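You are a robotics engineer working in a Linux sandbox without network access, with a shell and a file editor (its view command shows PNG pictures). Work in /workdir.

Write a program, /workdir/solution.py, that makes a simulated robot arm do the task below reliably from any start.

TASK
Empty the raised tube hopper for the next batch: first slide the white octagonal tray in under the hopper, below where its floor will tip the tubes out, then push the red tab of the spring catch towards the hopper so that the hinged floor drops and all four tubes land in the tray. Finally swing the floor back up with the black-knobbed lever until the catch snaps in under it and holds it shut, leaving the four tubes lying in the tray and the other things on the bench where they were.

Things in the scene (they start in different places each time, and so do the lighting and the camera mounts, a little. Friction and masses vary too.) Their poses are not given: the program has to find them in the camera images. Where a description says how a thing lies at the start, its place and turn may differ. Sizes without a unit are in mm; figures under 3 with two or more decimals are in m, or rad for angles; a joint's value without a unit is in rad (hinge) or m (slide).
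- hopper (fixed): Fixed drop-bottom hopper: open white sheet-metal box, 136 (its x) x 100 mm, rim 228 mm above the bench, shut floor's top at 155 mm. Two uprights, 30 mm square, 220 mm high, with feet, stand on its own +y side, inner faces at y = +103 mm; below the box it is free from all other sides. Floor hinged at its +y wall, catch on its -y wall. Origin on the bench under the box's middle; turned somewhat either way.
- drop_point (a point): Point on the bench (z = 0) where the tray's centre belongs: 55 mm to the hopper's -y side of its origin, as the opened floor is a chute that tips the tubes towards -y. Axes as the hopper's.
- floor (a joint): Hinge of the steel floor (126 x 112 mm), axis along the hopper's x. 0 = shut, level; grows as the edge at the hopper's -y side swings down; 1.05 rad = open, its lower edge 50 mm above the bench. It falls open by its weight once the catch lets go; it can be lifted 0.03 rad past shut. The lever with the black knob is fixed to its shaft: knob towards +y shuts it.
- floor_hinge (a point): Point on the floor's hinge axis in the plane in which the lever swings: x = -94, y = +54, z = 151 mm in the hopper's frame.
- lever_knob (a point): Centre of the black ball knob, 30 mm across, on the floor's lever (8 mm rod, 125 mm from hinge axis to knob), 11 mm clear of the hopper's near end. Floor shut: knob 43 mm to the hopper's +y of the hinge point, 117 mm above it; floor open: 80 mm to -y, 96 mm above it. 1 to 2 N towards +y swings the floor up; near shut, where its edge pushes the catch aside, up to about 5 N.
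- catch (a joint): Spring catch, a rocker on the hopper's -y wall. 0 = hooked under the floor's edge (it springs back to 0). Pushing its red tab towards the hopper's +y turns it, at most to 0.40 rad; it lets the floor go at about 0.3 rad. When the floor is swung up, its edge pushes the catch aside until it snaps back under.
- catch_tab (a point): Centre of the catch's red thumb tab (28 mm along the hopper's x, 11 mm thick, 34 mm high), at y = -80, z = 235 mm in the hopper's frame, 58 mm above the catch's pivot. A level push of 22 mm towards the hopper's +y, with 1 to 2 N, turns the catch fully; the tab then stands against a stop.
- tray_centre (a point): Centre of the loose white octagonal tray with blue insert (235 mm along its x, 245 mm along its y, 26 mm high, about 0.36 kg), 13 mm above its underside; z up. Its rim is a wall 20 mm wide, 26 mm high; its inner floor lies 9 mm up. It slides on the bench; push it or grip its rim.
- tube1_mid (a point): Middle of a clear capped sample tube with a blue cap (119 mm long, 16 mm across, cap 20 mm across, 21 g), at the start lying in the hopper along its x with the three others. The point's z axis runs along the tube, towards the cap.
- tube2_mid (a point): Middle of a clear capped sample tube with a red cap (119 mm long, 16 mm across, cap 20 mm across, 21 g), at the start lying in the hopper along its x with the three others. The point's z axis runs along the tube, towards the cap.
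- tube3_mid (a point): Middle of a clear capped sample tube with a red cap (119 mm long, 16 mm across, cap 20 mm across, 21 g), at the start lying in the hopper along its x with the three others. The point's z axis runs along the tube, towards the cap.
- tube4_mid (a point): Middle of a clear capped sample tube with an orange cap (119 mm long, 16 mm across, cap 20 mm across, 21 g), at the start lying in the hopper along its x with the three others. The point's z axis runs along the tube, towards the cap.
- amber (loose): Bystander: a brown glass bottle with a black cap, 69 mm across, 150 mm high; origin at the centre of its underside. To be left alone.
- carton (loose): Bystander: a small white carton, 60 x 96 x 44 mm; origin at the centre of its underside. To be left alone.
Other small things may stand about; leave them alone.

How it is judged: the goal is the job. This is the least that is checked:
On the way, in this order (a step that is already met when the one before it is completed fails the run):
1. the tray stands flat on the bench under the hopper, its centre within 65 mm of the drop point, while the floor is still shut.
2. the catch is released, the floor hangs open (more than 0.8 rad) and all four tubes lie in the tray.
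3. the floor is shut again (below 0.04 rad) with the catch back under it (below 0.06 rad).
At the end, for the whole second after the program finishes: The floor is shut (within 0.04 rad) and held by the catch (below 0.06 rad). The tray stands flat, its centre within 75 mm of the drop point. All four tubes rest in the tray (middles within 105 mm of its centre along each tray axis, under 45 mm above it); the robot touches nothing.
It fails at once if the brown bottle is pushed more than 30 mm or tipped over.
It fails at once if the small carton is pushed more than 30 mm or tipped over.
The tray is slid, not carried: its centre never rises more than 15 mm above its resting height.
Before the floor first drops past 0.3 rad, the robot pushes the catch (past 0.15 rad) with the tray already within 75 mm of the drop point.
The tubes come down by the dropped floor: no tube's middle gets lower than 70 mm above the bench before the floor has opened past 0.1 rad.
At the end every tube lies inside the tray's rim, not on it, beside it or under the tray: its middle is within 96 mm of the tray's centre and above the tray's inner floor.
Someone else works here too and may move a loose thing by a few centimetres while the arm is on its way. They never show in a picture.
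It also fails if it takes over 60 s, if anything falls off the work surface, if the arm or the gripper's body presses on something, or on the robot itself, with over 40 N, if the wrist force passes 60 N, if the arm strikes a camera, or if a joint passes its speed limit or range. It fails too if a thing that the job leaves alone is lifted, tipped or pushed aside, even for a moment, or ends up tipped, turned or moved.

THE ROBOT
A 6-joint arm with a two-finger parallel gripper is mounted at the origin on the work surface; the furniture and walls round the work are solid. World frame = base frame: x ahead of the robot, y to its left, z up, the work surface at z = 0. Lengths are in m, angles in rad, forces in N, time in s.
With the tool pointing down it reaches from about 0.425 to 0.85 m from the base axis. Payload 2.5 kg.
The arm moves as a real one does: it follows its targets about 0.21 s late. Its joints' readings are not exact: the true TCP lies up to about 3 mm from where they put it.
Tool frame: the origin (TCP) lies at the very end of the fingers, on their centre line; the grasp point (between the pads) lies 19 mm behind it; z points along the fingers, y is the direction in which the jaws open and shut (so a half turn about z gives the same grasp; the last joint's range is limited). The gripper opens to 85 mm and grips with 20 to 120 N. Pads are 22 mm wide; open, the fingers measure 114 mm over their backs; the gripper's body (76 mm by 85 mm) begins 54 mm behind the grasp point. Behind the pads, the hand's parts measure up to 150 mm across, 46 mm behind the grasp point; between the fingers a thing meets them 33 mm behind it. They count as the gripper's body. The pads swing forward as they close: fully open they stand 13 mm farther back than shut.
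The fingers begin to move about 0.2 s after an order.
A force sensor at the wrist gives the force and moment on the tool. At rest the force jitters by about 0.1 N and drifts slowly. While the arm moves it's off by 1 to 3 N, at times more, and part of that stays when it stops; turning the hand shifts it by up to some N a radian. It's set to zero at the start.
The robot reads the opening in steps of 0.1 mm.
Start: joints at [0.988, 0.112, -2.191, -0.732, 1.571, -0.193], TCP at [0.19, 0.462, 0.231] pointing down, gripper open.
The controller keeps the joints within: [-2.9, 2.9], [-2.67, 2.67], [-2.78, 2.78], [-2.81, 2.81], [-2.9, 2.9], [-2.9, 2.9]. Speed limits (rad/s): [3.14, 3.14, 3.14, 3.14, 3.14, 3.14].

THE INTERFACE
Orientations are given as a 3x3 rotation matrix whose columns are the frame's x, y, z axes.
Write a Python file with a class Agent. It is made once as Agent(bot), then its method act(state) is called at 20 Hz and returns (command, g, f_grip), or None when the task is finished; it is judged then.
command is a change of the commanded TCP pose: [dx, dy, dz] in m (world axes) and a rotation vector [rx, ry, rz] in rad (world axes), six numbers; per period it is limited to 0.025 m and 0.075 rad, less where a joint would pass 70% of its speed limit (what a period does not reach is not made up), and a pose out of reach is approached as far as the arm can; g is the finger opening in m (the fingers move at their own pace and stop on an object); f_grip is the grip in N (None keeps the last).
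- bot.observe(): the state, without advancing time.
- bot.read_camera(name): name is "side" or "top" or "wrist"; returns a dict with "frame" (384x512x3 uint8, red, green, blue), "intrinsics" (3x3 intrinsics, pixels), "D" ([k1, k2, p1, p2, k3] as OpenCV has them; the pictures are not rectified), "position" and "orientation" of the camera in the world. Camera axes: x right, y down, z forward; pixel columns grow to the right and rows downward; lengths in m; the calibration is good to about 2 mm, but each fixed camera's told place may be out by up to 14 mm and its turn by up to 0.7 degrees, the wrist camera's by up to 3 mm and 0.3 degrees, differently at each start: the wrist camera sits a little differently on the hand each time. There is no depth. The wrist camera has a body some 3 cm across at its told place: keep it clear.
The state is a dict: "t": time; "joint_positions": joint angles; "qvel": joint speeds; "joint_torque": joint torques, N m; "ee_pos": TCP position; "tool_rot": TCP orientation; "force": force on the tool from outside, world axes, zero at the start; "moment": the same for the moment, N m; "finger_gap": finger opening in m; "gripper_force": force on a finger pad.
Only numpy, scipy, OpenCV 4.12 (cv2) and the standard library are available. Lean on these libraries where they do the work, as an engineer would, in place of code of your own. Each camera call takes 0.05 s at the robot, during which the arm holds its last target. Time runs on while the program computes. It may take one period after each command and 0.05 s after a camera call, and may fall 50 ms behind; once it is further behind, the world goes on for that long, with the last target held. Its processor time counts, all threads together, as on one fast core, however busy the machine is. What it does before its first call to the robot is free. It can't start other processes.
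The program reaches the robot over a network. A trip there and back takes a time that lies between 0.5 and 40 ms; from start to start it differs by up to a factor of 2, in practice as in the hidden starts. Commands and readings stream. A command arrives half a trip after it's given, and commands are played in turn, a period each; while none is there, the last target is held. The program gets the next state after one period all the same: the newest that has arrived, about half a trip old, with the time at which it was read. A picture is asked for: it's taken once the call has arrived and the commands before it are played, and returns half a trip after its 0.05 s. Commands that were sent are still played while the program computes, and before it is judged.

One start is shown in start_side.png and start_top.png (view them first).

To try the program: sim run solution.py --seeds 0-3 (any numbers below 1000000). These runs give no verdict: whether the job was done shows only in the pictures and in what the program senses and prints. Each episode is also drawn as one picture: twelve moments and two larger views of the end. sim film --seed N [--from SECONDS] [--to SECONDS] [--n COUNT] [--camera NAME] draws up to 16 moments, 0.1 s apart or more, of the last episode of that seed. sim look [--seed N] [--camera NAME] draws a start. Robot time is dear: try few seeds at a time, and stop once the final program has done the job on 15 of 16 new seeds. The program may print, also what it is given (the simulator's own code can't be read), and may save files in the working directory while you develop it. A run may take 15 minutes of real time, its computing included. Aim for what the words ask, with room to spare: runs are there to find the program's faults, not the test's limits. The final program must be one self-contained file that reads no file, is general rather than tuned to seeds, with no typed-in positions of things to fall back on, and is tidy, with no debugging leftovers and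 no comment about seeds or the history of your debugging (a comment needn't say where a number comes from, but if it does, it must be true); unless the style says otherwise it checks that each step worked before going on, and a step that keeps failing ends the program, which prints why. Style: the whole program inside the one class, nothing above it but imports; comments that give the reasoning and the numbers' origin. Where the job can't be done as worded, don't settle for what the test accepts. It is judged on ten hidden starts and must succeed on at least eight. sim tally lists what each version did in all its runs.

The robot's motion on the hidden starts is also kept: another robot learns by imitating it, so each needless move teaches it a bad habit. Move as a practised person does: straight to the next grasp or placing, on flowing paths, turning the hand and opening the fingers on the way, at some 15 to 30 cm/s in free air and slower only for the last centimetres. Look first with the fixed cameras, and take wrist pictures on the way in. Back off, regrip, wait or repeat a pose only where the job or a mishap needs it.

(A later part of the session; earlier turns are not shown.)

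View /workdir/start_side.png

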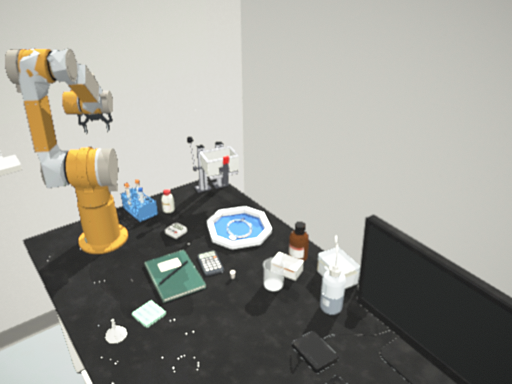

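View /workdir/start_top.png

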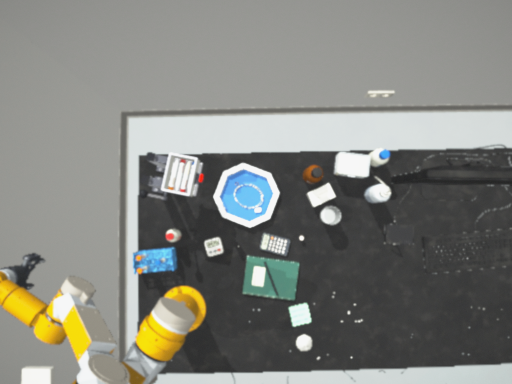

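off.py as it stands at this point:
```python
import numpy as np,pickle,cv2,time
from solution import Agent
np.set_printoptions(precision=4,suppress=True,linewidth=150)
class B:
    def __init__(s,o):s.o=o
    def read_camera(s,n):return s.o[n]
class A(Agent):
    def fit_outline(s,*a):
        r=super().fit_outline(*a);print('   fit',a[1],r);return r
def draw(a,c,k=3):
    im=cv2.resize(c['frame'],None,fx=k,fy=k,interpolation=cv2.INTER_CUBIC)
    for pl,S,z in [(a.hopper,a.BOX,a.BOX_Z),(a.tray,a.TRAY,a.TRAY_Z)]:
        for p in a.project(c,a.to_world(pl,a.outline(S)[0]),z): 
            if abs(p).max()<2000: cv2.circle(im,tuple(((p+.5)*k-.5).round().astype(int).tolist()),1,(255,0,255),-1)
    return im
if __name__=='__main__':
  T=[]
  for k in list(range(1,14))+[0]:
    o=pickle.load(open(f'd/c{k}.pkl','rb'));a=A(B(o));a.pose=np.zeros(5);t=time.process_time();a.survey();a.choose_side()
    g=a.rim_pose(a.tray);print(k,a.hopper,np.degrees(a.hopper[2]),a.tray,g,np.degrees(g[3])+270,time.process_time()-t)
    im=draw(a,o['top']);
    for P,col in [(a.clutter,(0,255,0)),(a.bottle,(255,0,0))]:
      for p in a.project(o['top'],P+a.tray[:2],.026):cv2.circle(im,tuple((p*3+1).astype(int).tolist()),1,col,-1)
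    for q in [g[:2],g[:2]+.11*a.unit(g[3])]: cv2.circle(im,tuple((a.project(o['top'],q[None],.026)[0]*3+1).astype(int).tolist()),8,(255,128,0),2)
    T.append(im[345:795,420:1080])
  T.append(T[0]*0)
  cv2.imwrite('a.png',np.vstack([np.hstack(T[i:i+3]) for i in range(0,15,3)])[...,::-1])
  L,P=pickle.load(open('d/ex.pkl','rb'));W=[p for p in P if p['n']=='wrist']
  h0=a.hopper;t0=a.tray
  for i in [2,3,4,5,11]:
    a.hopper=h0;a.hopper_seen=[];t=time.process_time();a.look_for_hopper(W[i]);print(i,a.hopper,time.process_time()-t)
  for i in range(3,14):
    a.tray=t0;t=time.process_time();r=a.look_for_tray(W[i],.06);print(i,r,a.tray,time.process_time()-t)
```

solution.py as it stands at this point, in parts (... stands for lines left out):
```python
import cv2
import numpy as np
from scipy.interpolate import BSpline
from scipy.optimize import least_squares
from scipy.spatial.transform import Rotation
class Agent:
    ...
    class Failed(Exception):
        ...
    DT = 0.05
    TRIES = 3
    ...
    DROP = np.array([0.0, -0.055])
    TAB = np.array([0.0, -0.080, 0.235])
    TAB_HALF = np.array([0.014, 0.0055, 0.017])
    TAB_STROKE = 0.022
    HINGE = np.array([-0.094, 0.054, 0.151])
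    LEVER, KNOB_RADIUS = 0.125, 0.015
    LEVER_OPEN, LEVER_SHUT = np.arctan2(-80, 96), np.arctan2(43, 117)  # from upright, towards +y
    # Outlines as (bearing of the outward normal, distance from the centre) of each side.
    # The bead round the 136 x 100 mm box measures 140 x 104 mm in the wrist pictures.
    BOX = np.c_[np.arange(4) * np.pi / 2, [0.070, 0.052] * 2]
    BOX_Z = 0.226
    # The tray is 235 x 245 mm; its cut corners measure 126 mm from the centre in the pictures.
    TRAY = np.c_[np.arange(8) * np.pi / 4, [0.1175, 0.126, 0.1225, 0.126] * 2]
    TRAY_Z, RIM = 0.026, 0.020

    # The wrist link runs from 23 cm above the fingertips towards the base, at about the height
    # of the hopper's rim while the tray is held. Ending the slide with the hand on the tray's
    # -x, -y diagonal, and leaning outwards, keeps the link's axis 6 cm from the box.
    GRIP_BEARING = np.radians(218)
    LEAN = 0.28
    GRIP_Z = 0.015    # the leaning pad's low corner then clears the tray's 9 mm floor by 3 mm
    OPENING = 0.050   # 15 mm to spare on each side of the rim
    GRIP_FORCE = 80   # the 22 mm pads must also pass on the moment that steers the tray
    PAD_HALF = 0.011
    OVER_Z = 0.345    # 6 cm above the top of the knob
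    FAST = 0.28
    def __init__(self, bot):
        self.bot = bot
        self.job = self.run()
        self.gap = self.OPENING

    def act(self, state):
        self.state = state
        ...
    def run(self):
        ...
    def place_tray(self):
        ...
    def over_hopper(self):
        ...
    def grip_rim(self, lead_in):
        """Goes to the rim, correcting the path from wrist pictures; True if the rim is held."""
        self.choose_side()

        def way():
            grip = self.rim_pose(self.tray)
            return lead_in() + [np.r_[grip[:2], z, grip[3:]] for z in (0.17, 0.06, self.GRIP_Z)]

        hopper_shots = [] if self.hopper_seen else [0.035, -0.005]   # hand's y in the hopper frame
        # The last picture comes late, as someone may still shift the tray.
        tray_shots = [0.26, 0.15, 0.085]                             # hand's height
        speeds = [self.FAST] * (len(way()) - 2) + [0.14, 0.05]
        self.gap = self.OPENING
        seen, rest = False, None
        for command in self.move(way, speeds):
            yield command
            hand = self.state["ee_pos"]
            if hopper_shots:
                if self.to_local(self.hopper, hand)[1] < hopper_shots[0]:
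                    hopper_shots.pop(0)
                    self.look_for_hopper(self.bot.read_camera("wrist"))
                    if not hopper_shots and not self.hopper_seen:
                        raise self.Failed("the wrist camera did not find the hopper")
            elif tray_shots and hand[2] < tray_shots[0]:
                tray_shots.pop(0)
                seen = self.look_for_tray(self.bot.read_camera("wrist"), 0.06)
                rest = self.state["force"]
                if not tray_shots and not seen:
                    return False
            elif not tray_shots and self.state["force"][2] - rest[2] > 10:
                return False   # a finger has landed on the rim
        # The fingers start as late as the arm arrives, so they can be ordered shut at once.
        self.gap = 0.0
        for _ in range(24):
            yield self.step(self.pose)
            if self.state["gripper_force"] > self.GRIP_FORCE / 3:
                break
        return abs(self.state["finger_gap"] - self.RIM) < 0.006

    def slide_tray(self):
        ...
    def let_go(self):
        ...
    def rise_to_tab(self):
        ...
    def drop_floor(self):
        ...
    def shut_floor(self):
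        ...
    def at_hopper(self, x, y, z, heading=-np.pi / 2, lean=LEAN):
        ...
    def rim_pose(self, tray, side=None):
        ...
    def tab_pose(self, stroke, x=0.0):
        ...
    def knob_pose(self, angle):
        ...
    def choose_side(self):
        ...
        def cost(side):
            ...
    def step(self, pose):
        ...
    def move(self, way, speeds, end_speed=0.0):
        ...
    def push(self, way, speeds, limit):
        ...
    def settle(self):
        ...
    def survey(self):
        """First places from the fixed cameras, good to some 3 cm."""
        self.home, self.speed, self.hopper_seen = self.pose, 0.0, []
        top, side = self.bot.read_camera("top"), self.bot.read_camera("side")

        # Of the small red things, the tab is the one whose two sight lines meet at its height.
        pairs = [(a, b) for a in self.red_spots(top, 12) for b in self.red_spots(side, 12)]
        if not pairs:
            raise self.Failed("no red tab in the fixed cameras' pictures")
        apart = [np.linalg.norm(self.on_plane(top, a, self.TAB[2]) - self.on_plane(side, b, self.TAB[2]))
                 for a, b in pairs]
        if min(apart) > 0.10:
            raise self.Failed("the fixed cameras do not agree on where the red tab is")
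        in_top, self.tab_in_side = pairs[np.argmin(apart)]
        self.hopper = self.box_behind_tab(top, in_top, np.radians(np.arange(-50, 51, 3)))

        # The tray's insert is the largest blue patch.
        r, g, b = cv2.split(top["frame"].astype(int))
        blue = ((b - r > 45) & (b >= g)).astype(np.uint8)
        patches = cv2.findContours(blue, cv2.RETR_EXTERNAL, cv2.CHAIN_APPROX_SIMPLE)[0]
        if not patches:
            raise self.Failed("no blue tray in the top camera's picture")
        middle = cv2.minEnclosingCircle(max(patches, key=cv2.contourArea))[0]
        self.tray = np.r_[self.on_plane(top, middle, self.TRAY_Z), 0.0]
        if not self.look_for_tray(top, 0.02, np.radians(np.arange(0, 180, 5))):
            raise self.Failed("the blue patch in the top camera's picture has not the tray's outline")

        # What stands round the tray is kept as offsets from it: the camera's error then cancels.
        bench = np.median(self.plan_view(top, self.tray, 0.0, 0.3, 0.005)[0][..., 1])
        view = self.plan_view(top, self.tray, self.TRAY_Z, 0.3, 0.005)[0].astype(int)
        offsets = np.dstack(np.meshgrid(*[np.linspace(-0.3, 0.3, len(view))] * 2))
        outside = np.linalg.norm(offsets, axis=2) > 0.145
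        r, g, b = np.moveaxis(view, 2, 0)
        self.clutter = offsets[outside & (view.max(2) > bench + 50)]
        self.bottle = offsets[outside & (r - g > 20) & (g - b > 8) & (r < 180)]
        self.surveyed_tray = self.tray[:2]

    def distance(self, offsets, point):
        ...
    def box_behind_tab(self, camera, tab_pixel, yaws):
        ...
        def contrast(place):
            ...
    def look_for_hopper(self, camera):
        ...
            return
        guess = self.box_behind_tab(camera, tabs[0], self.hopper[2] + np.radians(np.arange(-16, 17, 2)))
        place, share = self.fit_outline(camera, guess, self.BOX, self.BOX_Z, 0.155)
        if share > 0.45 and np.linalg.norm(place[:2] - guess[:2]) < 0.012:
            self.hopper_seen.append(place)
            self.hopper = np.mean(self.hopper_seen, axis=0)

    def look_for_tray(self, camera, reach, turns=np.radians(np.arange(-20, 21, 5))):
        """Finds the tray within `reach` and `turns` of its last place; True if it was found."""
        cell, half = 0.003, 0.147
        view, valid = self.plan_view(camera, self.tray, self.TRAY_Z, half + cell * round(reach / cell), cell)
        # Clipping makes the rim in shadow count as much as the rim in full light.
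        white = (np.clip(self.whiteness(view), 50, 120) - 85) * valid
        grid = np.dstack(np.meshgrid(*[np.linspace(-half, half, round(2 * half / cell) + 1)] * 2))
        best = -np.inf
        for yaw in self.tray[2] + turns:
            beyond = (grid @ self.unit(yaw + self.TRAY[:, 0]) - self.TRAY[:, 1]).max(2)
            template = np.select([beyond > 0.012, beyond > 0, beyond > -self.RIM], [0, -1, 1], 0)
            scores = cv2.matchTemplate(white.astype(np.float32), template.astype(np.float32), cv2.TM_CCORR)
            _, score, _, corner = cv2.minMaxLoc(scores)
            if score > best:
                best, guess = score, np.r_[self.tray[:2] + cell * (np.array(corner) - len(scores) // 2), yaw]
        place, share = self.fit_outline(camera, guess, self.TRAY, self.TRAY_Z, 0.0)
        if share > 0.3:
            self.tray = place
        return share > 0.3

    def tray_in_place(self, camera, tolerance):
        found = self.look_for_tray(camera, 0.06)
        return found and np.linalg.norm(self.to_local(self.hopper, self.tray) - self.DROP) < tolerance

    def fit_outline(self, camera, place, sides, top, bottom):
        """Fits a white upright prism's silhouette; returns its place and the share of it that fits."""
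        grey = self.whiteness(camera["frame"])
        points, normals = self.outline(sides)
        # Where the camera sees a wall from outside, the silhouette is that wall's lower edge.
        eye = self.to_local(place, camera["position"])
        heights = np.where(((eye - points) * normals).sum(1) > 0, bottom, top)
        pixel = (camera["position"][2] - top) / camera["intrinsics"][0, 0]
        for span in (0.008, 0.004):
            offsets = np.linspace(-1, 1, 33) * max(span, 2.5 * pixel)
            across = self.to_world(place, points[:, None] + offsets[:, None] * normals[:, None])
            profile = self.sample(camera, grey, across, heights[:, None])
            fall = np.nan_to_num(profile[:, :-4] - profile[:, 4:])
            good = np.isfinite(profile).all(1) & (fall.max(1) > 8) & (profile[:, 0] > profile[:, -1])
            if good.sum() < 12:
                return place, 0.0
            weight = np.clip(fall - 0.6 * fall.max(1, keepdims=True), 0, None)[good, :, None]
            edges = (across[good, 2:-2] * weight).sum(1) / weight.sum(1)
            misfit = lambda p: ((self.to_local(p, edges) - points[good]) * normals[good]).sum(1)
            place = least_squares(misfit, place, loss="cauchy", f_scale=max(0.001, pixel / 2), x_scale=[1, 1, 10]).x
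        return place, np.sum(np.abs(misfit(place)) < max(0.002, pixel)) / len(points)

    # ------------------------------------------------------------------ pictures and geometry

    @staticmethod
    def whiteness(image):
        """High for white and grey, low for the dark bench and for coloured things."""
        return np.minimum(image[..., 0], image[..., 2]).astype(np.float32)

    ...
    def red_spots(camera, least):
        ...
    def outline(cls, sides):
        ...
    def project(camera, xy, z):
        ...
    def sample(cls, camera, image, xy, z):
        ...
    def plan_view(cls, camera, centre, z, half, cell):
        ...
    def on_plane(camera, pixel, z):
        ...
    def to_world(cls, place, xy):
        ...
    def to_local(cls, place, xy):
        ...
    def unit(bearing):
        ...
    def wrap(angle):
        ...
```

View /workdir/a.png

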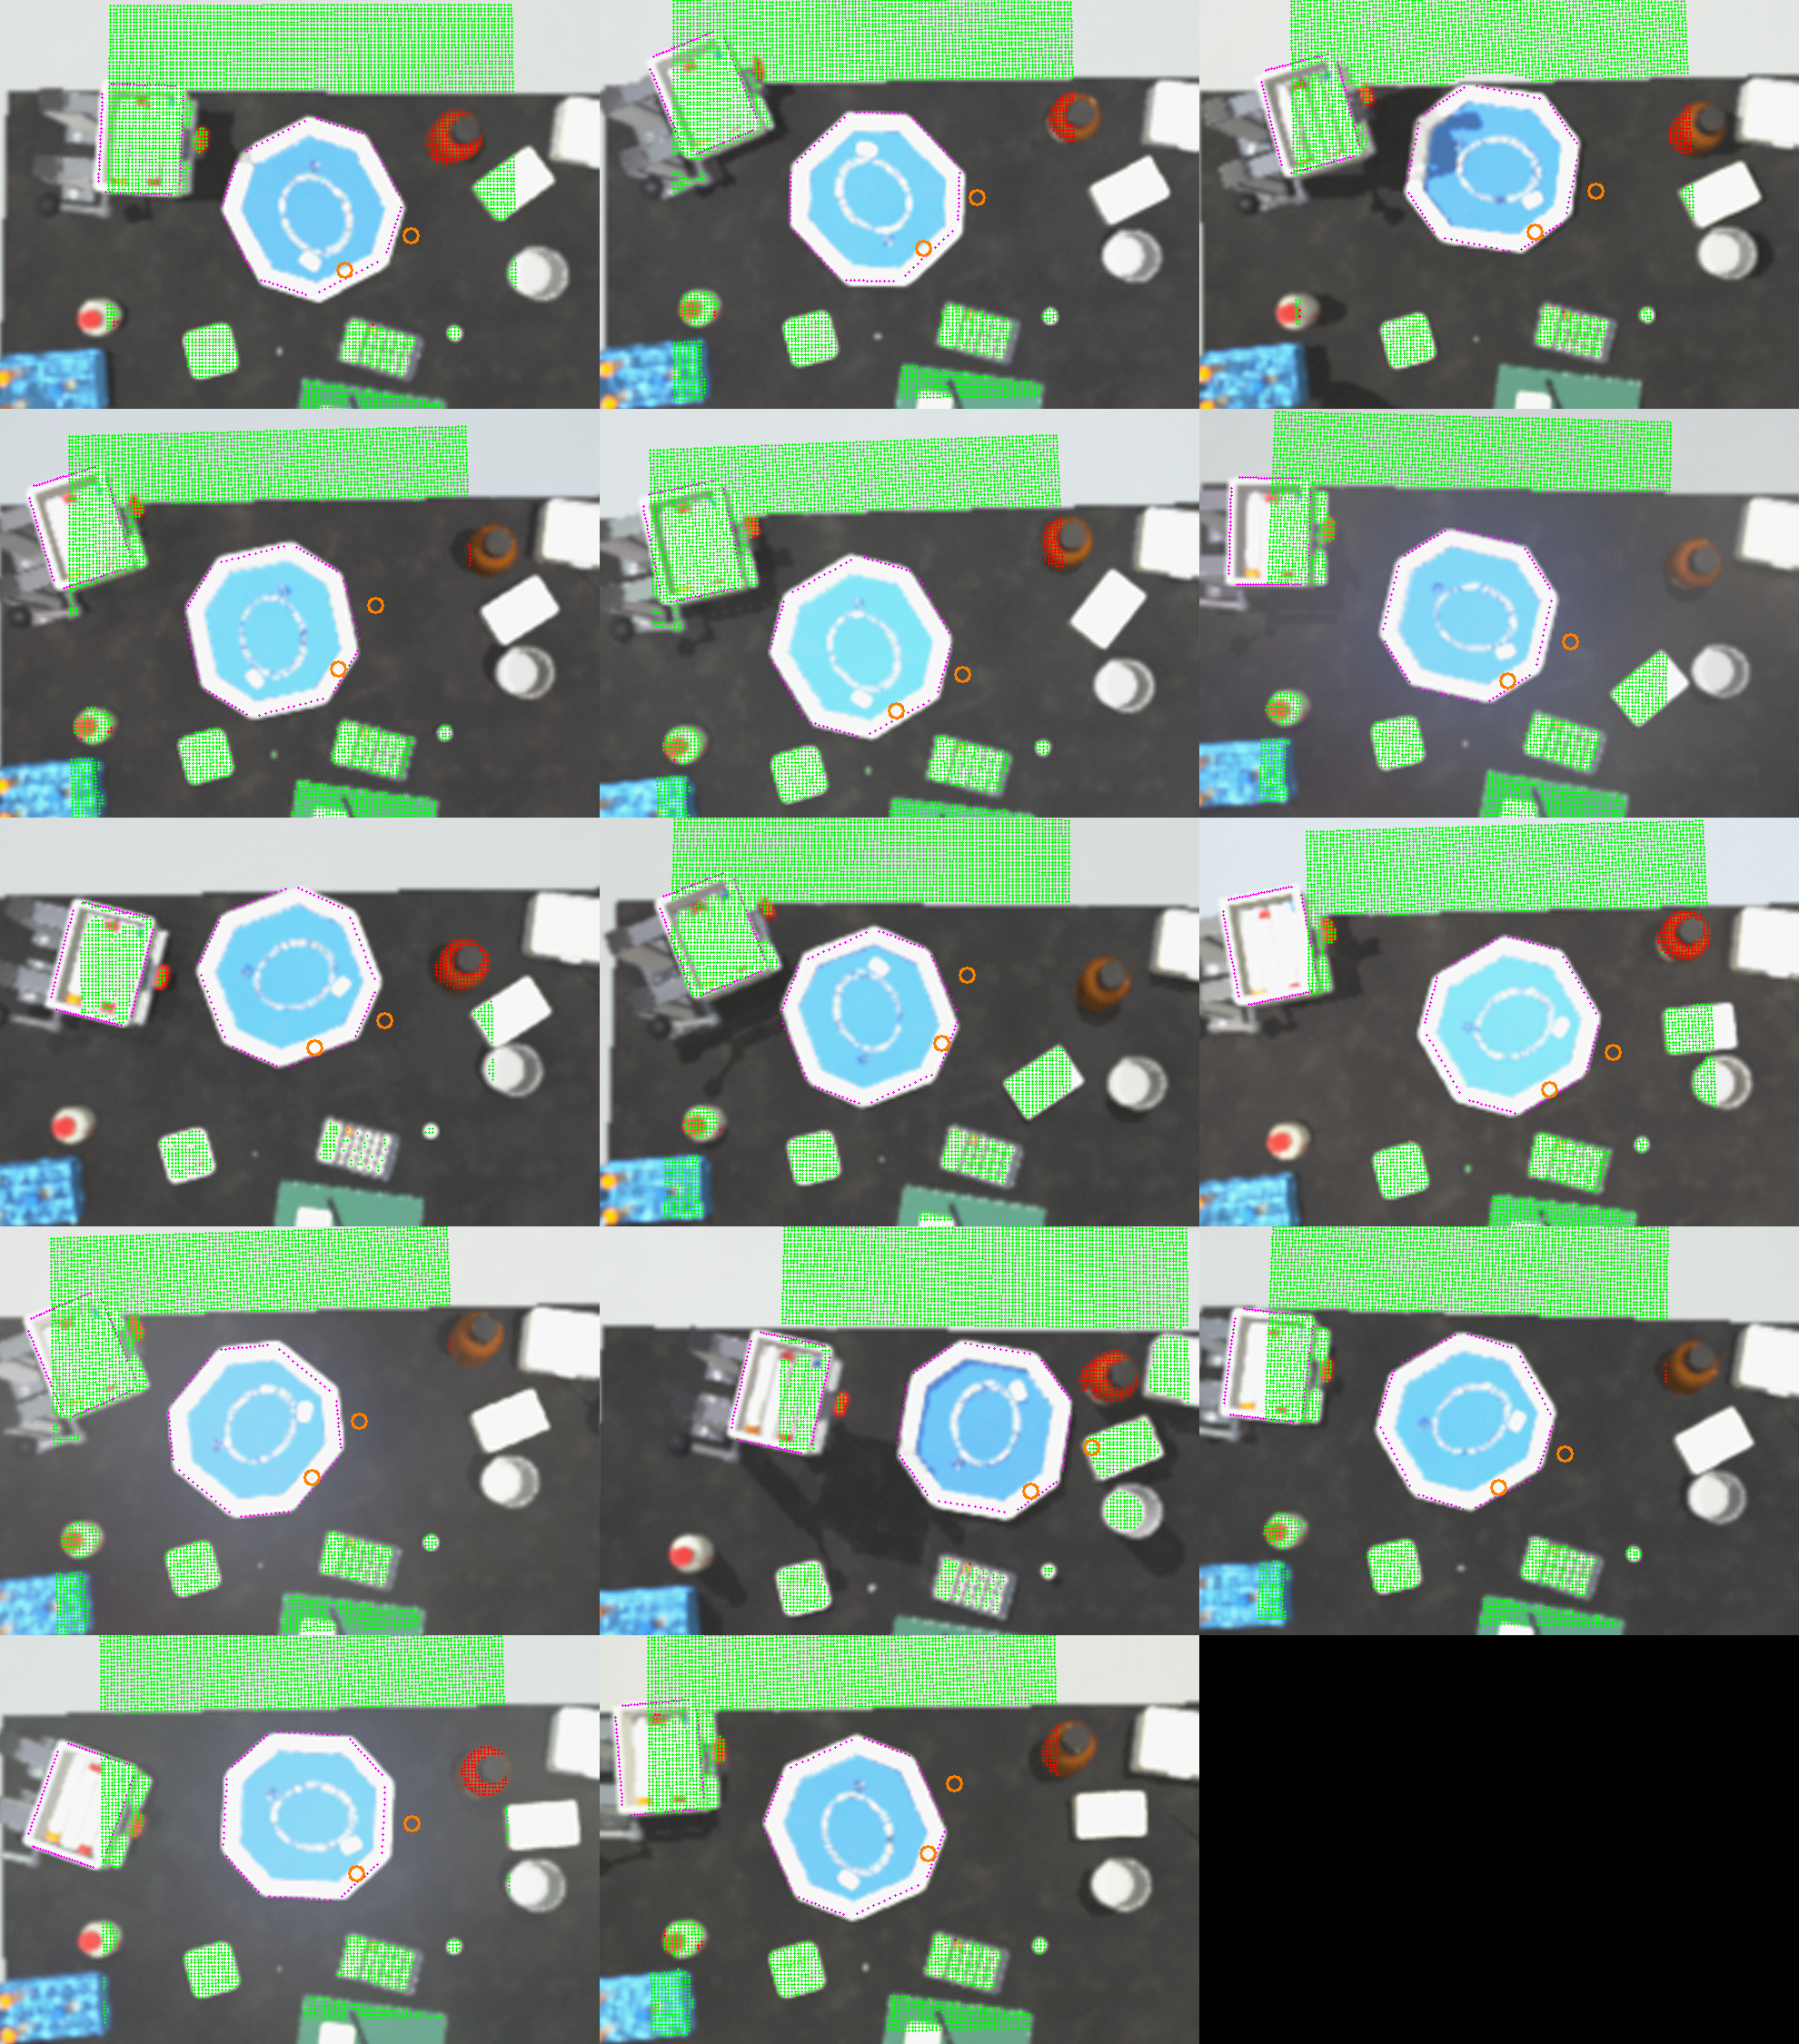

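```bash
cd /workdir; python3 - <<'E'
s=open('solution.py').read()
a=s.index("    def look_for_tray");b=s.index("    def tray_in_place")
s=s[:a]+'''    def look_for_tray(self, camera, reach, eighths=(0,)):
        """Finds the tray within `reach` of its last place; True if it was found.

        The tray is nearly a regular octagon, so the search leaves its turn open by eighths. The
        turn nearest to the last one is kept, or the one of `eighths` more that fits best.
        """
        half = self.CELL * (len(self.rim_templates[0][1]) // 2 + round(reach / self.CELL))
        view, valid = self.plan_view(camera, self.tray, self.TRAY_Z, half, self.CELL)
        # Clipping makes the rim in shadow count as much as the rim in full light.
        white = (np.clip(self.whiteness(view), 50, 120) - 85) * valid
        scores = np.array([cv2.matchTemplate(white, rim, cv2.TM_CCORR) for _, rim in self.rim_templates])
        turn, row, column = np.unravel_index(scores.argmax(), scores.shape)
        centre = self.tray[:2] + self.CELL * (np.array([column, row]) - scores.shape[1] // 2)
        yaw = self.tray[2] + self.wrap(8 * (self.rim_templates[turn][0] - self.tray[2])) / 8
        fits = [self.fit_outline(camera, np.r_[centre, yaw + k * np.pi / 4], self.TRAY, self.TRAY_Z, 0.0)
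                for k in eighths]
        place, share = max(fits, key=lambda fit: fit[1])
        if share > 0.25:
            self.tray = place
        return share > 0.25

    def rim_template(self, yaw):
        """Plan view of a regular octagon of the tray's size: 1 on the rim, -1 just outside it."""
        ticks = self.CELL * np.arange(-37, 38)
        beyond = (np.dstack(np.meshgrid(ticks, ticks)) @ self.unit(yaw + self.TRAY[:, 0])).max(2)
        beyond -= self.TRAY[:, 1].mean()
        return np.select([beyond > 0.014, beyond > 0, beyond > -self.RIM], [0, -1, 1], 0).astype(np.float32)

'''+s[b:]
a=s.index("        for span in (0.008");b=s.index("    # ------------------------------------------------------------------ pictures and")
s=s[:a]+'''        for span in (0.010, 0.004):
            offsets = np.linspace(-1, 1, 33) * max(span, 3 * pixel)
            across = self.to_world(place, points[:, None] + offsets[:, None] * normals[:, None])
            profile = self.sample(camera, grey, across, heights[:, None])
            fall = np.nan_to_num(profile[:, :-4] - profile[:, 4:])
            good = np.isfinite(profile).all(1) & (fall.max(1) > 8) & (profile[:, 0] > profile[:, -1])
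            if good.sum() < 12:
                return place, 0.0
            weight = np.clip(fall - 0.6 * fall.max(1, keepdims=True), 0, None)[good, :, None]
            edges = (across[good, 2:-2] * weight).sum(1) / weight.sum(1)

            def misfit(p):
                """In pixels. p[3] is how far glare swells the outline, which should be little."""
                off = ((self.to_local(p[:3], edges) - points[good]) * normals[good]).sum(1) / pixel
                return np.r_[off - p[3], p[3]]

            fit = least_squares(misfit, np.r_[place, 0], loss="cauchy", x_scale=[pixel, pixel, 10 * pixel, 1],
                                max_nfev=12)
            place = fit.x[:3]
        return place, np.exp(-(fit.fun[:-1] * pixel / 0.002) ** 2).sum() / len(points)

'''+s[b:]
s=s.replace("np.radians(np.arange(0, 180, 5))","eighths=range(4)")
s=s.replace("    TRAY_Z, RIM = 0.026, 0.020\n","    TRAY_Z, RIM = 0.026, 0.020\n    CELL = 0.004   # grid of the search for the tray\n")
s=s.replace("        self.gap = self.OPENING\n\n    def act","        self.gap = self.OPENING\n        self.rim_templates = [(yaw, self.rim_template(yaw)) for yaw in np.radians(np.arange(0, 45, 5))]\n\n    def act")
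s=s.replace("        self.surveyed_tray = self.tray[:2]\n","")
open('solution.py','w').write(s)
E
sed -i 's/list(range(1,14))+\[0\]/[0]+list(range(2,14))+[1]/' off.py; python3 off.py
```

```text
   fit [ 0.4465 -0.2014  0.3491] (array([ 0.4477, -0.2015,  0.3946]), np.float64(0.4684282646069935))
   fit [ 0.4465 -0.2014  1.1345] (array([ 0.4465, -0.1958,  1.1774]), np.float64(0.28248048238183665))
   fit [ 0.4465 -0.2014  1.9199] (array([ 0.4477, -0.2014,  1.9649]), np.float64(0.9313259287119159))
   fit [ 0.4465 -0.2014  2.7053] (array([ 0.4446, -0.1964,  2.7519]), np.float64(0.2887476543466667))
0 [0.5335 0.0314 0.0698] 4.0 [ 0.4477 -0.2014  1.9649] [ 0.3439 -0.2446  0.015  -1.1767  0.28  ] 202.5823746580421 0.30520645999999996
   fit [ 0.4492 -0.2534 -0.0873] (array([ 0.46  , -0.2479, -0.0882]), np.float64(0.22419826642075855))
   fit [ 0.4492 -0.2534  0.6981] (array([ 0.4566, -0.2448,  0.7354]), np.float64(0.415653147015862))
   fit [ 0.4492 -0.2534  1.4835] (array([ 0.4593, -0.2504,  1.4866]), np.float64(0.2765103763436462))
   fit [ 0.4492 -0.2534  2.2689] (array([ 0.4567, -0.2448,  2.3146]), np.float64(0.9049634271904191))
2 [ 0.5893 -0.0289  0.384 ] 22.0 [ 0.4567 -0.2448  2.3146] [ 0.3739 -0.3209  0.015  -0.827   0.28  ] 222.6165991026438 0.14625936100000003
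   fit [ 0.5136 -0.2588 -0.2618] (array([ 0.517 , -0.2594, -0.1487]), np.float64(0.8815577743385307))
   fit [ 0.5136 -0.2588  0.5236] (array([ 0.5113, -0.26  ,  0.6156]), np.float64(0.24111137176218708))
   fit [ 0.5136 -0.2588  1.309 ] (array([ 0.5172, -0.259 ,  1.4179]), np.float64(0.46748449218483906))
   fit [ 0.5136 -0.2588  2.0944] (array([ 0.5119, -0.2571,  2.1982]), np.float64(0.2655090211168997))
3 [ 0.5785 -0.0283  0.2269] 13.0 [ 0.517  -0.2594 -0.1487] [ 0.4238 -0.3284  0.015  -0.9341  0.28  ] 216.47945776739562 0.14269373899999982
   fit [ 0.4356 -0.233   0.1745] (array([ 0.437 , -0.2323,  0.1857]), np.float64(0.4792287267261699))
   fit [ 0.4356 -0.233   0.9599] (array([ 0.437 , -0.2375,  0.9679]), np.float64(0.26308479351291164))
   fit [ 0.4356 -0.233   1.7453] (array([ 0.4369, -0.2321,  1.7534]), np.float64(0.9382080587938558))
   fit [ 0.4356 -0.233   2.5307] (array([ 0.4391, -0.2374,  2.5462]), np.float64(0.2812221723229278))
4 [0.5676 0.0048 0.2793] 16.0 [ 0.4369 -0.2321  1.7534] [ 0.3712 -0.3277  0.015  -0.6028  0.28  ] 235.45985552723997 0.17247617900000023
   fit [ 0.4251 -0.2209 -0.2618] (array([ 0.4282, -0.225 , -0.2622]), np.float64(0.28770254552992536))
   fit [ 0.4251 -0.2209  0.5236] (array([ 0.425 , -0.2204,  0.5222]), np.float64(0.46278181199047214))
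   fit [ 0.4251 -0.2209  1.309 ] (array([ 0.427 , -0.2259,  1.3014]), np.float64(0.2899769110725225))
   fit [ 0.4251 -0.2209  2.0944] (array([ 0.4249, -0.2206,  2.0927]), np.float64(0.9440994495500976))
5 [ 0.5611 -0.0236  0.1745] 10.0 [ 0.4249 -0.2206  2.0927] [ 0.3947 -0.3326  0.015  -0.2635  0.28  ] 254.9019764829846 0.16164154699999989
   fit [ 0.4423 -0.2311 -0.2618] (array([ 0.4418, -0.2387, -0.1991]), np.float64(0.9425989550447113))
   fit [ 0.4423 -0.2311  0.5236] (array([ 0.4478, -0.2386,  0.5773]), np.float64(0.30527546452556653))
   fit [ 0.4423 -0.2311  1.309 ] (array([ 0.4418, -0.2386,  1.3643]), np.float64(0.4742898791330082))
   fit [ 0.4423 -0.2311  2.0944] (array([ 0.4363, -0.2355,  2.1443]), np.float64(0.28979910729168823))
6 [0.5356 0.0129 0.0175] 1.0 [ 0.4418 -0.2387 -0.1991] [ 0.3451 -0.3029  0.015  -0.9845  0.28  ] 213.59119156682385 0.16217967499999997
   fit [ 0.5132 -0.2801  0.3491] (array([ 0.514 , -0.2849,  0.3509]), np.float64(0.9215873968038467))
   fit [ 0.5132 -0.2801  1.1345] (array([ 0.5197, -0.2798,  1.1419]), np.float64(0.34967505547663486))
   fit [ 0.5132 -0.2801  1.9199] (array([ 0.5142, -0.2849,  1.927 ]), np.float64(0.4658466806873301))
   fit [ 0.5132 -0.2801  2.7053] (array([ 0.508 , -0.2859,  2.7071]), np.float64(0.28960094340305353))
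7 [ 0.5155 -0.0507 -0.2443] -14.0 [ 0.514  -0.2849  0.3509] [ 0.4131 -0.3219  0.015  -1.2199  0.28  ] 200.10400506418847 0.17758633199999974
   fit [ 0.4801 -0.2033  0.3491] (array([ 0.4779, -0.2042,  0.3661]), np.float64(0.45118086279673814))
   fit [ 0.4801 -0.2033  1.1345] (array([ 0.4787, -0.21  ,  1.1435]), np.float64(0.2789997104705942))
   fit [ 0.4801 -0.2033  1.9199] (array([ 0.4779, -0.204 ,  1.9366]), np.float64(0.9287808161215048))
   fit [ 0.4801 -0.2033  2.7053] (array([ 0.4752, -0.1994,  2.7289]), np.float64(0.2917774949530097))
8 [ 0.5705 -0.0116  0.384 ] 22.0 [ 0.4779 -0.204   1.9366] [ 0.4307 -0.31    0.015  -0.4196  0.28  ] 245.95862458921064 0.16123900099999933
   fit [ 0.4551 -0.2936 -0.2618] (array([ 0.455 , -0.3048, -0.2873]), np.float64(0.2890904367437244))
   fit [ 0.4551 -0.2936  0.5236] (array([ 0.4605, -0.3029,  0.5002]), np.float64(0.9445094604037619))
   fit [ 0.4551 -0.2936  1.309 ] (array([ 0.4651, -0.2984,  1.2971]), np.float64(0.2907273759842223))
   fit [ 0.4551 -0.2936  2.0944] (array([ 0.4605, -0.3029,  2.0731]), np.float64(0.4601040154776063))
9 [0.5617 0.0035 0.1745] 10.0 [ 0.4605 -0.3029  0.5002] [ 0.3662 -0.3545  0.015  -1.0706  0.28  ] 208.6609142539208 0.20431228399999934
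   fit [ 0.4643 -0.2322  0.0873] (array([ 0.4604, -0.2201,  0.0587]), np.float64(0.2863237850240729))
   fit [ 0.4643 -0.2322  0.8727] (array([ 0.4557, -0.2237,  0.8597]), np.float64(0.9156797557543888))
   fit [ 0.4643 -0.2322  1.6581] (array([ 0.4528, -0.2294,  1.654 ]), np.float64(0.3172372379801746))
   fit [ 0.4643 -0.2322  2.4435] (array([ 0.4558, -0.2237,  2.4316]), np.float64(0.4206401477932242))
10 [ 0.55   -0.0117  0.384 ] 22.0 [ 0.4557 -0.2237  0.8597] [ 0.3856 -0.3052  0.015  -0.7111  0.28  ] 229.258228807708 0.2029346529999998
   fit [ 0.4623 -0.3938 -0.1745] (array([ 0.4685, -0.3948, -0.1627]), np.float64(0.4655106046769449))
   fit [ 0.4623 -0.3938  0.6109] (array([ 0.4656, -0.3999,  0.6265]), np.float64(0.26819957548578194))
   fit [ 0.4623 -0.3938  1.3963] (array([ 0.4682, -0.3946,  1.4126]), np.float64(0.9005999890173687))
   fit [ 0.4623 -0.3938  2.1817] (array([ 0.468 , -0.3884,  2.1968]), np.float64(0.2811163279833255))
11 [ 0.4979 -0.1233 -0.192 ] -11.0 [ 0.4682 -0.3946  1.4126] [ 0.3743 -0.4627  0.015  -0.9436  0.28  ] 215.93672250072723 0.21232584300000035
   fit [ 0.4719 -0.2156 -0.2618] (array([ 0.4788, -0.2169, -0.2139]), np.float64(0.27511716753156407))
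   fit [ 0.4719 -0.2156  0.5236] (array([ 0.4732, -0.2192,  0.568 ]), np.float64(0.9475460354863218))
   fit [ 0.4719 -0.2156  1.309 ] (array([ 0.4775, -0.2151,  1.3653]), np.float64(0.2863511036114947))
   fit [ 0.4719 -0.2156  2.0944] (array([ 0.4731, -0.2191,  2.132 ]), np.float64(0.45705970232759713))
12 [ 0.5268  0.027  -0.0873] -5.0 [ 0.4732 -0.2192  0.568 ] [ 0.3826 -0.277   0.015  -1.0028  0.28  ] 212.54597973347728 0.16747051100000032
   fit [ 0.4884 -0.2795 -0.0873] (array([ 0.4894, -0.2667, -0.0727]), np.float64(0.9245667633714253))
   fit [ 0.4884 -0.2795  0.6981] (array([ 0.4942, -0.2667,  0.6938]), np.float64(0.22809920689974827))
   fit [ 0.4884 -0.2795  1.4835] (array([ 0.4894, -0.2668,  1.4917]), np.float64(0.4878951840046746))
   fit [ 0.4884 -0.2795  2.2689] (array([ 0.4844, -0.2654,  2.3024]), np.float64(0.2370417859878725))
13 [ 0.4956  0.0178 -0.3491] -20.0 [ 0.4894 -0.2667 -0.0727] [ 0.4017 -0.3426  0.015  -0.8581  0.28  ] 220.83251111823716 0.3108190449999997
   fit [ 0.4747 -0.2735 -0.2618] (array([ 0.4714, -0.2826, -0.2895]), np.float64(0.2991105043537757))
   fit [ 0.4747 -0.2735  0.5236] (array([ 0.4671, -0.2778,  0.4895]), np.float64(0.47365551201402417))
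   fit [ 0.4747 -0.2735  1.309 ] (array([ 0.4653, -0.2722,  1.2678]), np.float64(0.30707441646176126))
   fit [ 0.4747 -0.2735  2.0944] (array([ 0.4671, -0.2782,  2.0565]), np.float64(0.9221599140849758))
1 [ 0.5481 -0.0598 -0.0349] -2.0 [ 0.4671 -0.2782  2.0565] [ 0.3676 -0.3307  0.015  -1.0851  0.28  ] 207.83032072394604 0.27244951800000017
2 [ 0.5481 -0.0598 -0.0349] 0.004653269999998599
   fit [ 0.5383 -0.0631 -0.0349] (array([ 0.5384, -0.062 , -0.0435]), np.float64(0.6434944264765462))
3 [ 0.5384 -0.062  -0.0435] 0.02836486699999874
   fit [ 0.5373 -0.0625 -0.0349] (array([ 0.5371, -0.061 , -0.0415]), np.float64(0.7094392492877141))
4 [ 0.5371 -0.061  -0.0415] 0.025869523000000783
   fit [ 0.5359 -0.0624 -0.0349] (array([ 0.5371, -0.061 , -0.0391]), np.float64(0.17689091931825163))
5 [ 0.5481 -0.0598 -0.0349] 0.02774630200000061
   fit [ 0.537  -0.0622 -0.0349] (array([ 0.5369, -0.0605, -0.0428]), np.float64(0.7073557433672053))
11 [ 0.5369 -0.0605 -0.0428] 0.027526632000000717
   fit [ 0.4591 -0.2822  2.0944] (array([ 0.461 , -0.2861,  2.0707]), np.float64(0.4469071420819304))
3 True [ 0.461  -0.2861  2.0707] 0.05675648899999963
   fit [ 0.4591 -0.2822  2.0944] (array([ 0.4602, -0.2846,  2.0735]), np.float64(0.8704857739042038))
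4 True [ 0.4602 -0.2846  2.0735] 0.05325928799999957
   fit [ 0.4591 -0.2822  2.0944] (array([ 0.4592, -0.2839,  2.0751]), np.float64(0.9746590206959916))
5 True [ 0.4592 -0.2839  2.0751] 0.06397785199999895
   fit [ 0.4591 -0.2822  2.0944] (array([ 0.4576, -0.2831,  2.0762]), np.float64(0.9958437061514038))
6 True [ 0.4576 -0.2831  2.0762] 0.06867609799999919
   fit [ 0.4591 -0.2822  2.0944] (array([ 0.4571, -0.2829,  2.0757]), np.float64(0.9957147977693074))
7 True [ 0.4571 -0.2829  2.0757] 0.07099187700000087
   fit [ 0.4511 -0.2822  2.0944] (array([ 0.4558, -0.2823,  2.0753]), np.float64(0.6573345167933943))
8 True [ 0.4558 -0.2823  2.0753] 0.08637527299999981
   fit [ 0.4511 -0.2822  2.0944] (array([ 0.4559, -0.2823,  2.0775]), np.float64(0.3173089831574295))
9 True [ 0.4559 -0.2823  2.0775] 0.08239558400000035
   fit [ 0.4591 -0.2862  2.0944] (array([ 0.4576, -0.2835,  2.075 ]), np.float64(0.902251944432562))
10 True [ 0.4576 -0.2835  2.075 ] 0.07930849600000123
   fit [ 0.4591 -0.2822  2.0944] (array([ 0.46  , -0.2841,  2.0742]), np.float64(0.8687474667943528))
11 True [ 0.46   -0.2841  2.0742] 0.06969552300000004
   fit [ 0.4591 -0.2782  2.0944] (array([ 0.4597, -0.2837,  2.0654]), np.float64(0.632364692967618))
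12 True [ 0.4597 -0.2837  2.0654] 0.07186514999999893
   fit [ 0.4591 -0.2782  2.0944] (array([ 0.4605, -0.2822,  2.0756]), np.float64(0.41319051628851805))
13 True [ 0.4605 -0.2822  2.0756] 0.05841876299999882
```

```bash
cd /workdir; python3 - <<'E'
s=open('solution.py').read()
s=s.replace("        return np.minimum(image[..., 0], image[..., 2]).astype(np.float32)\n","        r, _, b = cv2.split(image.astype(np.float32))\n        return np.maximum(np.minimum(r, b) - np.abs(r - b) / 2, 0)\n")
s=s.replace("        self.bot = bot\n","        cv2.setNumThreads(1)   # all threads' time counts\n        self.bot = bot\n")
open('solution.py','w').write(s)
E
cat > tail.txt <<'E'


import pickle as _pk, time as _tm, inspect as _in
_Base = Agent
class _Bot:
    def __init__(s,b,a): s.b=b; s.a=a
    def observe(s): return s.b.observe()
    def read_camera(s,n):
        c=s.b.read_camera(n); s.a.P.append(dict(c,n=n,t=s.a.state['t'],ph=s.a.ph())); return c
class Agent(_Base):
    def __init__(s,bot):
        s.P=[];s.L=[];s.last=None
        np.set_printoptions(precision=4,suppress=True,linewidth=160)
        super().__init__(_Bot(bot,s))
    def ph(s): return s.last
    def look_for_tray(s,c,*a,**k):
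        r=super().look_for_tray(c,*a,**k)
        print(f"  t={s.state['t']:.2f} z={s.state['ee_pos'][2]:.3f} tray",r,s.tray,'q=%.2f'%s.q,'vs drop',s.to_local(s.hopper,s.tray)-s.DROP); s.P[-1]['tray']=s.tray; return r
    def look_for_hopper(s,c):
        s.q=-1;super().look_for_hopper(c); print(f"  t={s.state['t']:.2f} hopper",s.hopper,'q=%.2f'%s.q,len(s.hopper_seen),'eye',s.to_local(s.hopper,c['position']))
    def fit_outline(s,*a):
        r=super().fit_outline(*a);s.q=r[1];return r
    def act(s,st):
        c=super().act(st)
        g=s.job;n=[]
        while g is not None and hasattr(g,'gi_code'): n.append(g.gi_code.co_name);g=g.gi_yieldfrom
        n='/'.join(n[1:])
        if n!=s.last and VERB: print(f"t={st['t']:.2f}",n,'gap %.4f'%st['finger_gap'])
        s.last=n
        s.L.append((st,s.pose.copy(),n,c))
        if c is None:
            tag='%d'%(abs(hash(s.P[0]['position'].round(3).tobytes()))%100000)
            tag='%04d'%int(abs(s.P[0]['position'][0]*1e5)%10000)
            print('log',tag);_pk.dump((s.L,s.P,s.hopper),open(f'/workdir/d/r{tag}.pkl','wb'))
        return c
VERB=1
E
cat > go.sh <<'E'
cat solution.py tail.txt > dev.py; sim run dev.py --seeds $1
E
python3 off.py | grep -v fit | cut -c1-90; sh go.sh 0
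```

```text
0 [0.5335 0.0314 0.0698] 4.0 [ 0.4477 -0.2014  1.965 ] [ 0.3439 -0.2446  0.015  -1.1766  0
2 [ 0.5893 -0.0289  0.384 ] 22.0 [ 0.4567 -0.2448  2.3151] [ 0.374  -0.321   0.015  -0.826
3 [ 0.5785 -0.0283  0.2269] 13.0 [ 0.517  -0.2594 -0.1491] [ 0.4237 -0.3283  0.015  -0.934
4 [0.5676 0.0048 0.2793] 16.0 [ 0.4369 -0.2321  1.7532] [ 0.3712 -0.3277  0.015  -0.603   
5 [ 0.5611 -0.0236  0.1745] 10.0 [ 0.4249 -0.2206  2.0927] [ 0.3947 -0.3326  0.015  -0.263
6 [0.5356 0.0129 0.0175] 1.0 [ 0.4418 -0.2387 -0.1997] [ 0.3451 -0.3028  0.015  -0.9851  0
7 [ 0.5155 -0.0507 -0.2443] -14.0 [ 0.514  -0.2849  0.3508] [ 0.4131 -0.3218  0.015  -1.22
8 [ 0.5705 -0.0116  0.384 ] 22.0 [ 0.4779 -0.204   1.9365] [ 0.4306 -0.31    0.015  -0.419
9 [0.5617 0.0035 0.1745] 10.0 [ 0.4605 -0.3029  0.5001] [ 0.3662 -0.3545  0.015  -1.0707  
10 [ 0.55   -0.0117  0.384 ] 22.0 [ 0.4557 -0.2238  0.8593] [ 0.3856 -0.3052  0.015  -0.71
11 [ 0.4979 -0.1233 -0.192 ] -11.0 [ 0.4682 -0.3946  1.4123] [ 0.3743 -0.4627  0.015  -0.9
12 [ 0.5268  0.027  -0.0873] -5.0 [ 0.4732 -0.2192  0.5679] [ 0.3825 -0.277   0.015  -1.00
13 [ 0.4956  0.0178 -0.3491] -20.0 [ 0.4894 -0.2668 -0.0722] [ 0.4017 -0.3426  0.015  -0.8
1 [ 0.5481 -0.0598 -0.0349] -2.0 [ 0.4671 -0.2782  2.0547] [ 0.3675 -0.3305  0.015  -1.086
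2 [ 0.5481 -0.0598 -0.0349] 0.003656884999999832
3 [ 0.5384 -0.062  -0.0434] 0.037011520000000075
4 [ 0.5371 -0.061  -0.0415] 0.03479984699999861
5 [ 0.5481 -0.0598 -0.0349] 0.03369903200000124
11 [ 0.5369 -0.0605 -0.0427] 0.029894780999999426
3 True [ 0.461  -0.2861  2.0706] 0.06296029700000005
4 True [ 0.4602 -0.2846  2.0737] 0.0653050920000009
5 True [ 0.4592 -0.2839  2.0751] 0.056752877999999285
6 True [ 0.4576 -0.2831  2.0761] 0.060668663999999595
7 True [ 0.4571 -0.2829  2.0758] 0.06171664400000054
8 True [ 0.4558 -0.2823  2.0754] 0.058428002999999507
9 True [ 0.4559 -0.2823  2.0776] 0.06126701899999887
10 True [ 0.4576 -0.2835  2.075 ] 0.05758645599999923
11 True [ 0.46   -0.2841  2.0743] 0.05753921300000009
12 True [ 0.4597 -0.2837  2.0652] 0.06616223700000035
13 True [ 0.4605 -0.2822  2.0757] 0.06381393899999921
seed 0: ran (19.05 s, 0.25 s of it while the program computed)
  peaks (forces smoothed over 0.04 s; joint_speed as a share of its limit): {'wrist_N': 11.4, 'joint_speed': 0.22}
  printed:
      t=0.00 z=0.230 tray True [ 0.4671 -0.2782  2.0549] q=0.93 vs drop [-0.0733 -0.1661]
    t=0.00 place_tray/grip_rim gap 0.0853
      t=3.30 hopper [ 0.5368 -0.0618 -0.0396] q=0.85 1 eye [0.0571 0.0263]
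      t=3.46 hopper [ 0.5366 -0.0615 -0.0409] q=0.97 2 eye [ 0.0571 -0.0139]
      t=4.57 z=0.259 tray True [ 0.4579 -0.2802  2.076 ] q=0.75 vs drop [-0.0697 -0.1667]
      t=5.33 z=0.150 tray True [ 0.459  -0.2771  2.0748] q=0.50 vs drop [-0.0687 -0.1636]
      t=5.73 z=0.082 tray True [ 0.4565 -0.2773  2.0733] q=0.32 vs drop [-0.0712 -0.1639]
    t=6.74 place_tray/slide_tray gap 0.0169
    t=8.09 place_tray/let_go gap 0.0169
    t=8.39 place_tray/rise_to_tab gap 0.0290
      t=9.89 z=0.193 tray True [ 0.536  -0.1171  2.1881] q=0.77 vs drop [ 0.0017 -0.0006]
    t=10.36 drop_floor/push gap 0.0000
    t=11.71 drop_floor/settle gap -0.0000
    t=11.96 drop_floor/move gap -0.0000
    t=13.73 shut_floor/push gap 0.0000
    t=16.66 shut_floor/move gap -0.0000
    t=17.31 shut_floor/settle gap 0.0000
    Done.
    t=17.56  gap 0.0000
    log 9863
seed 0 drawn, picture: /workdir/pics/film_16_0.png
1 run
```

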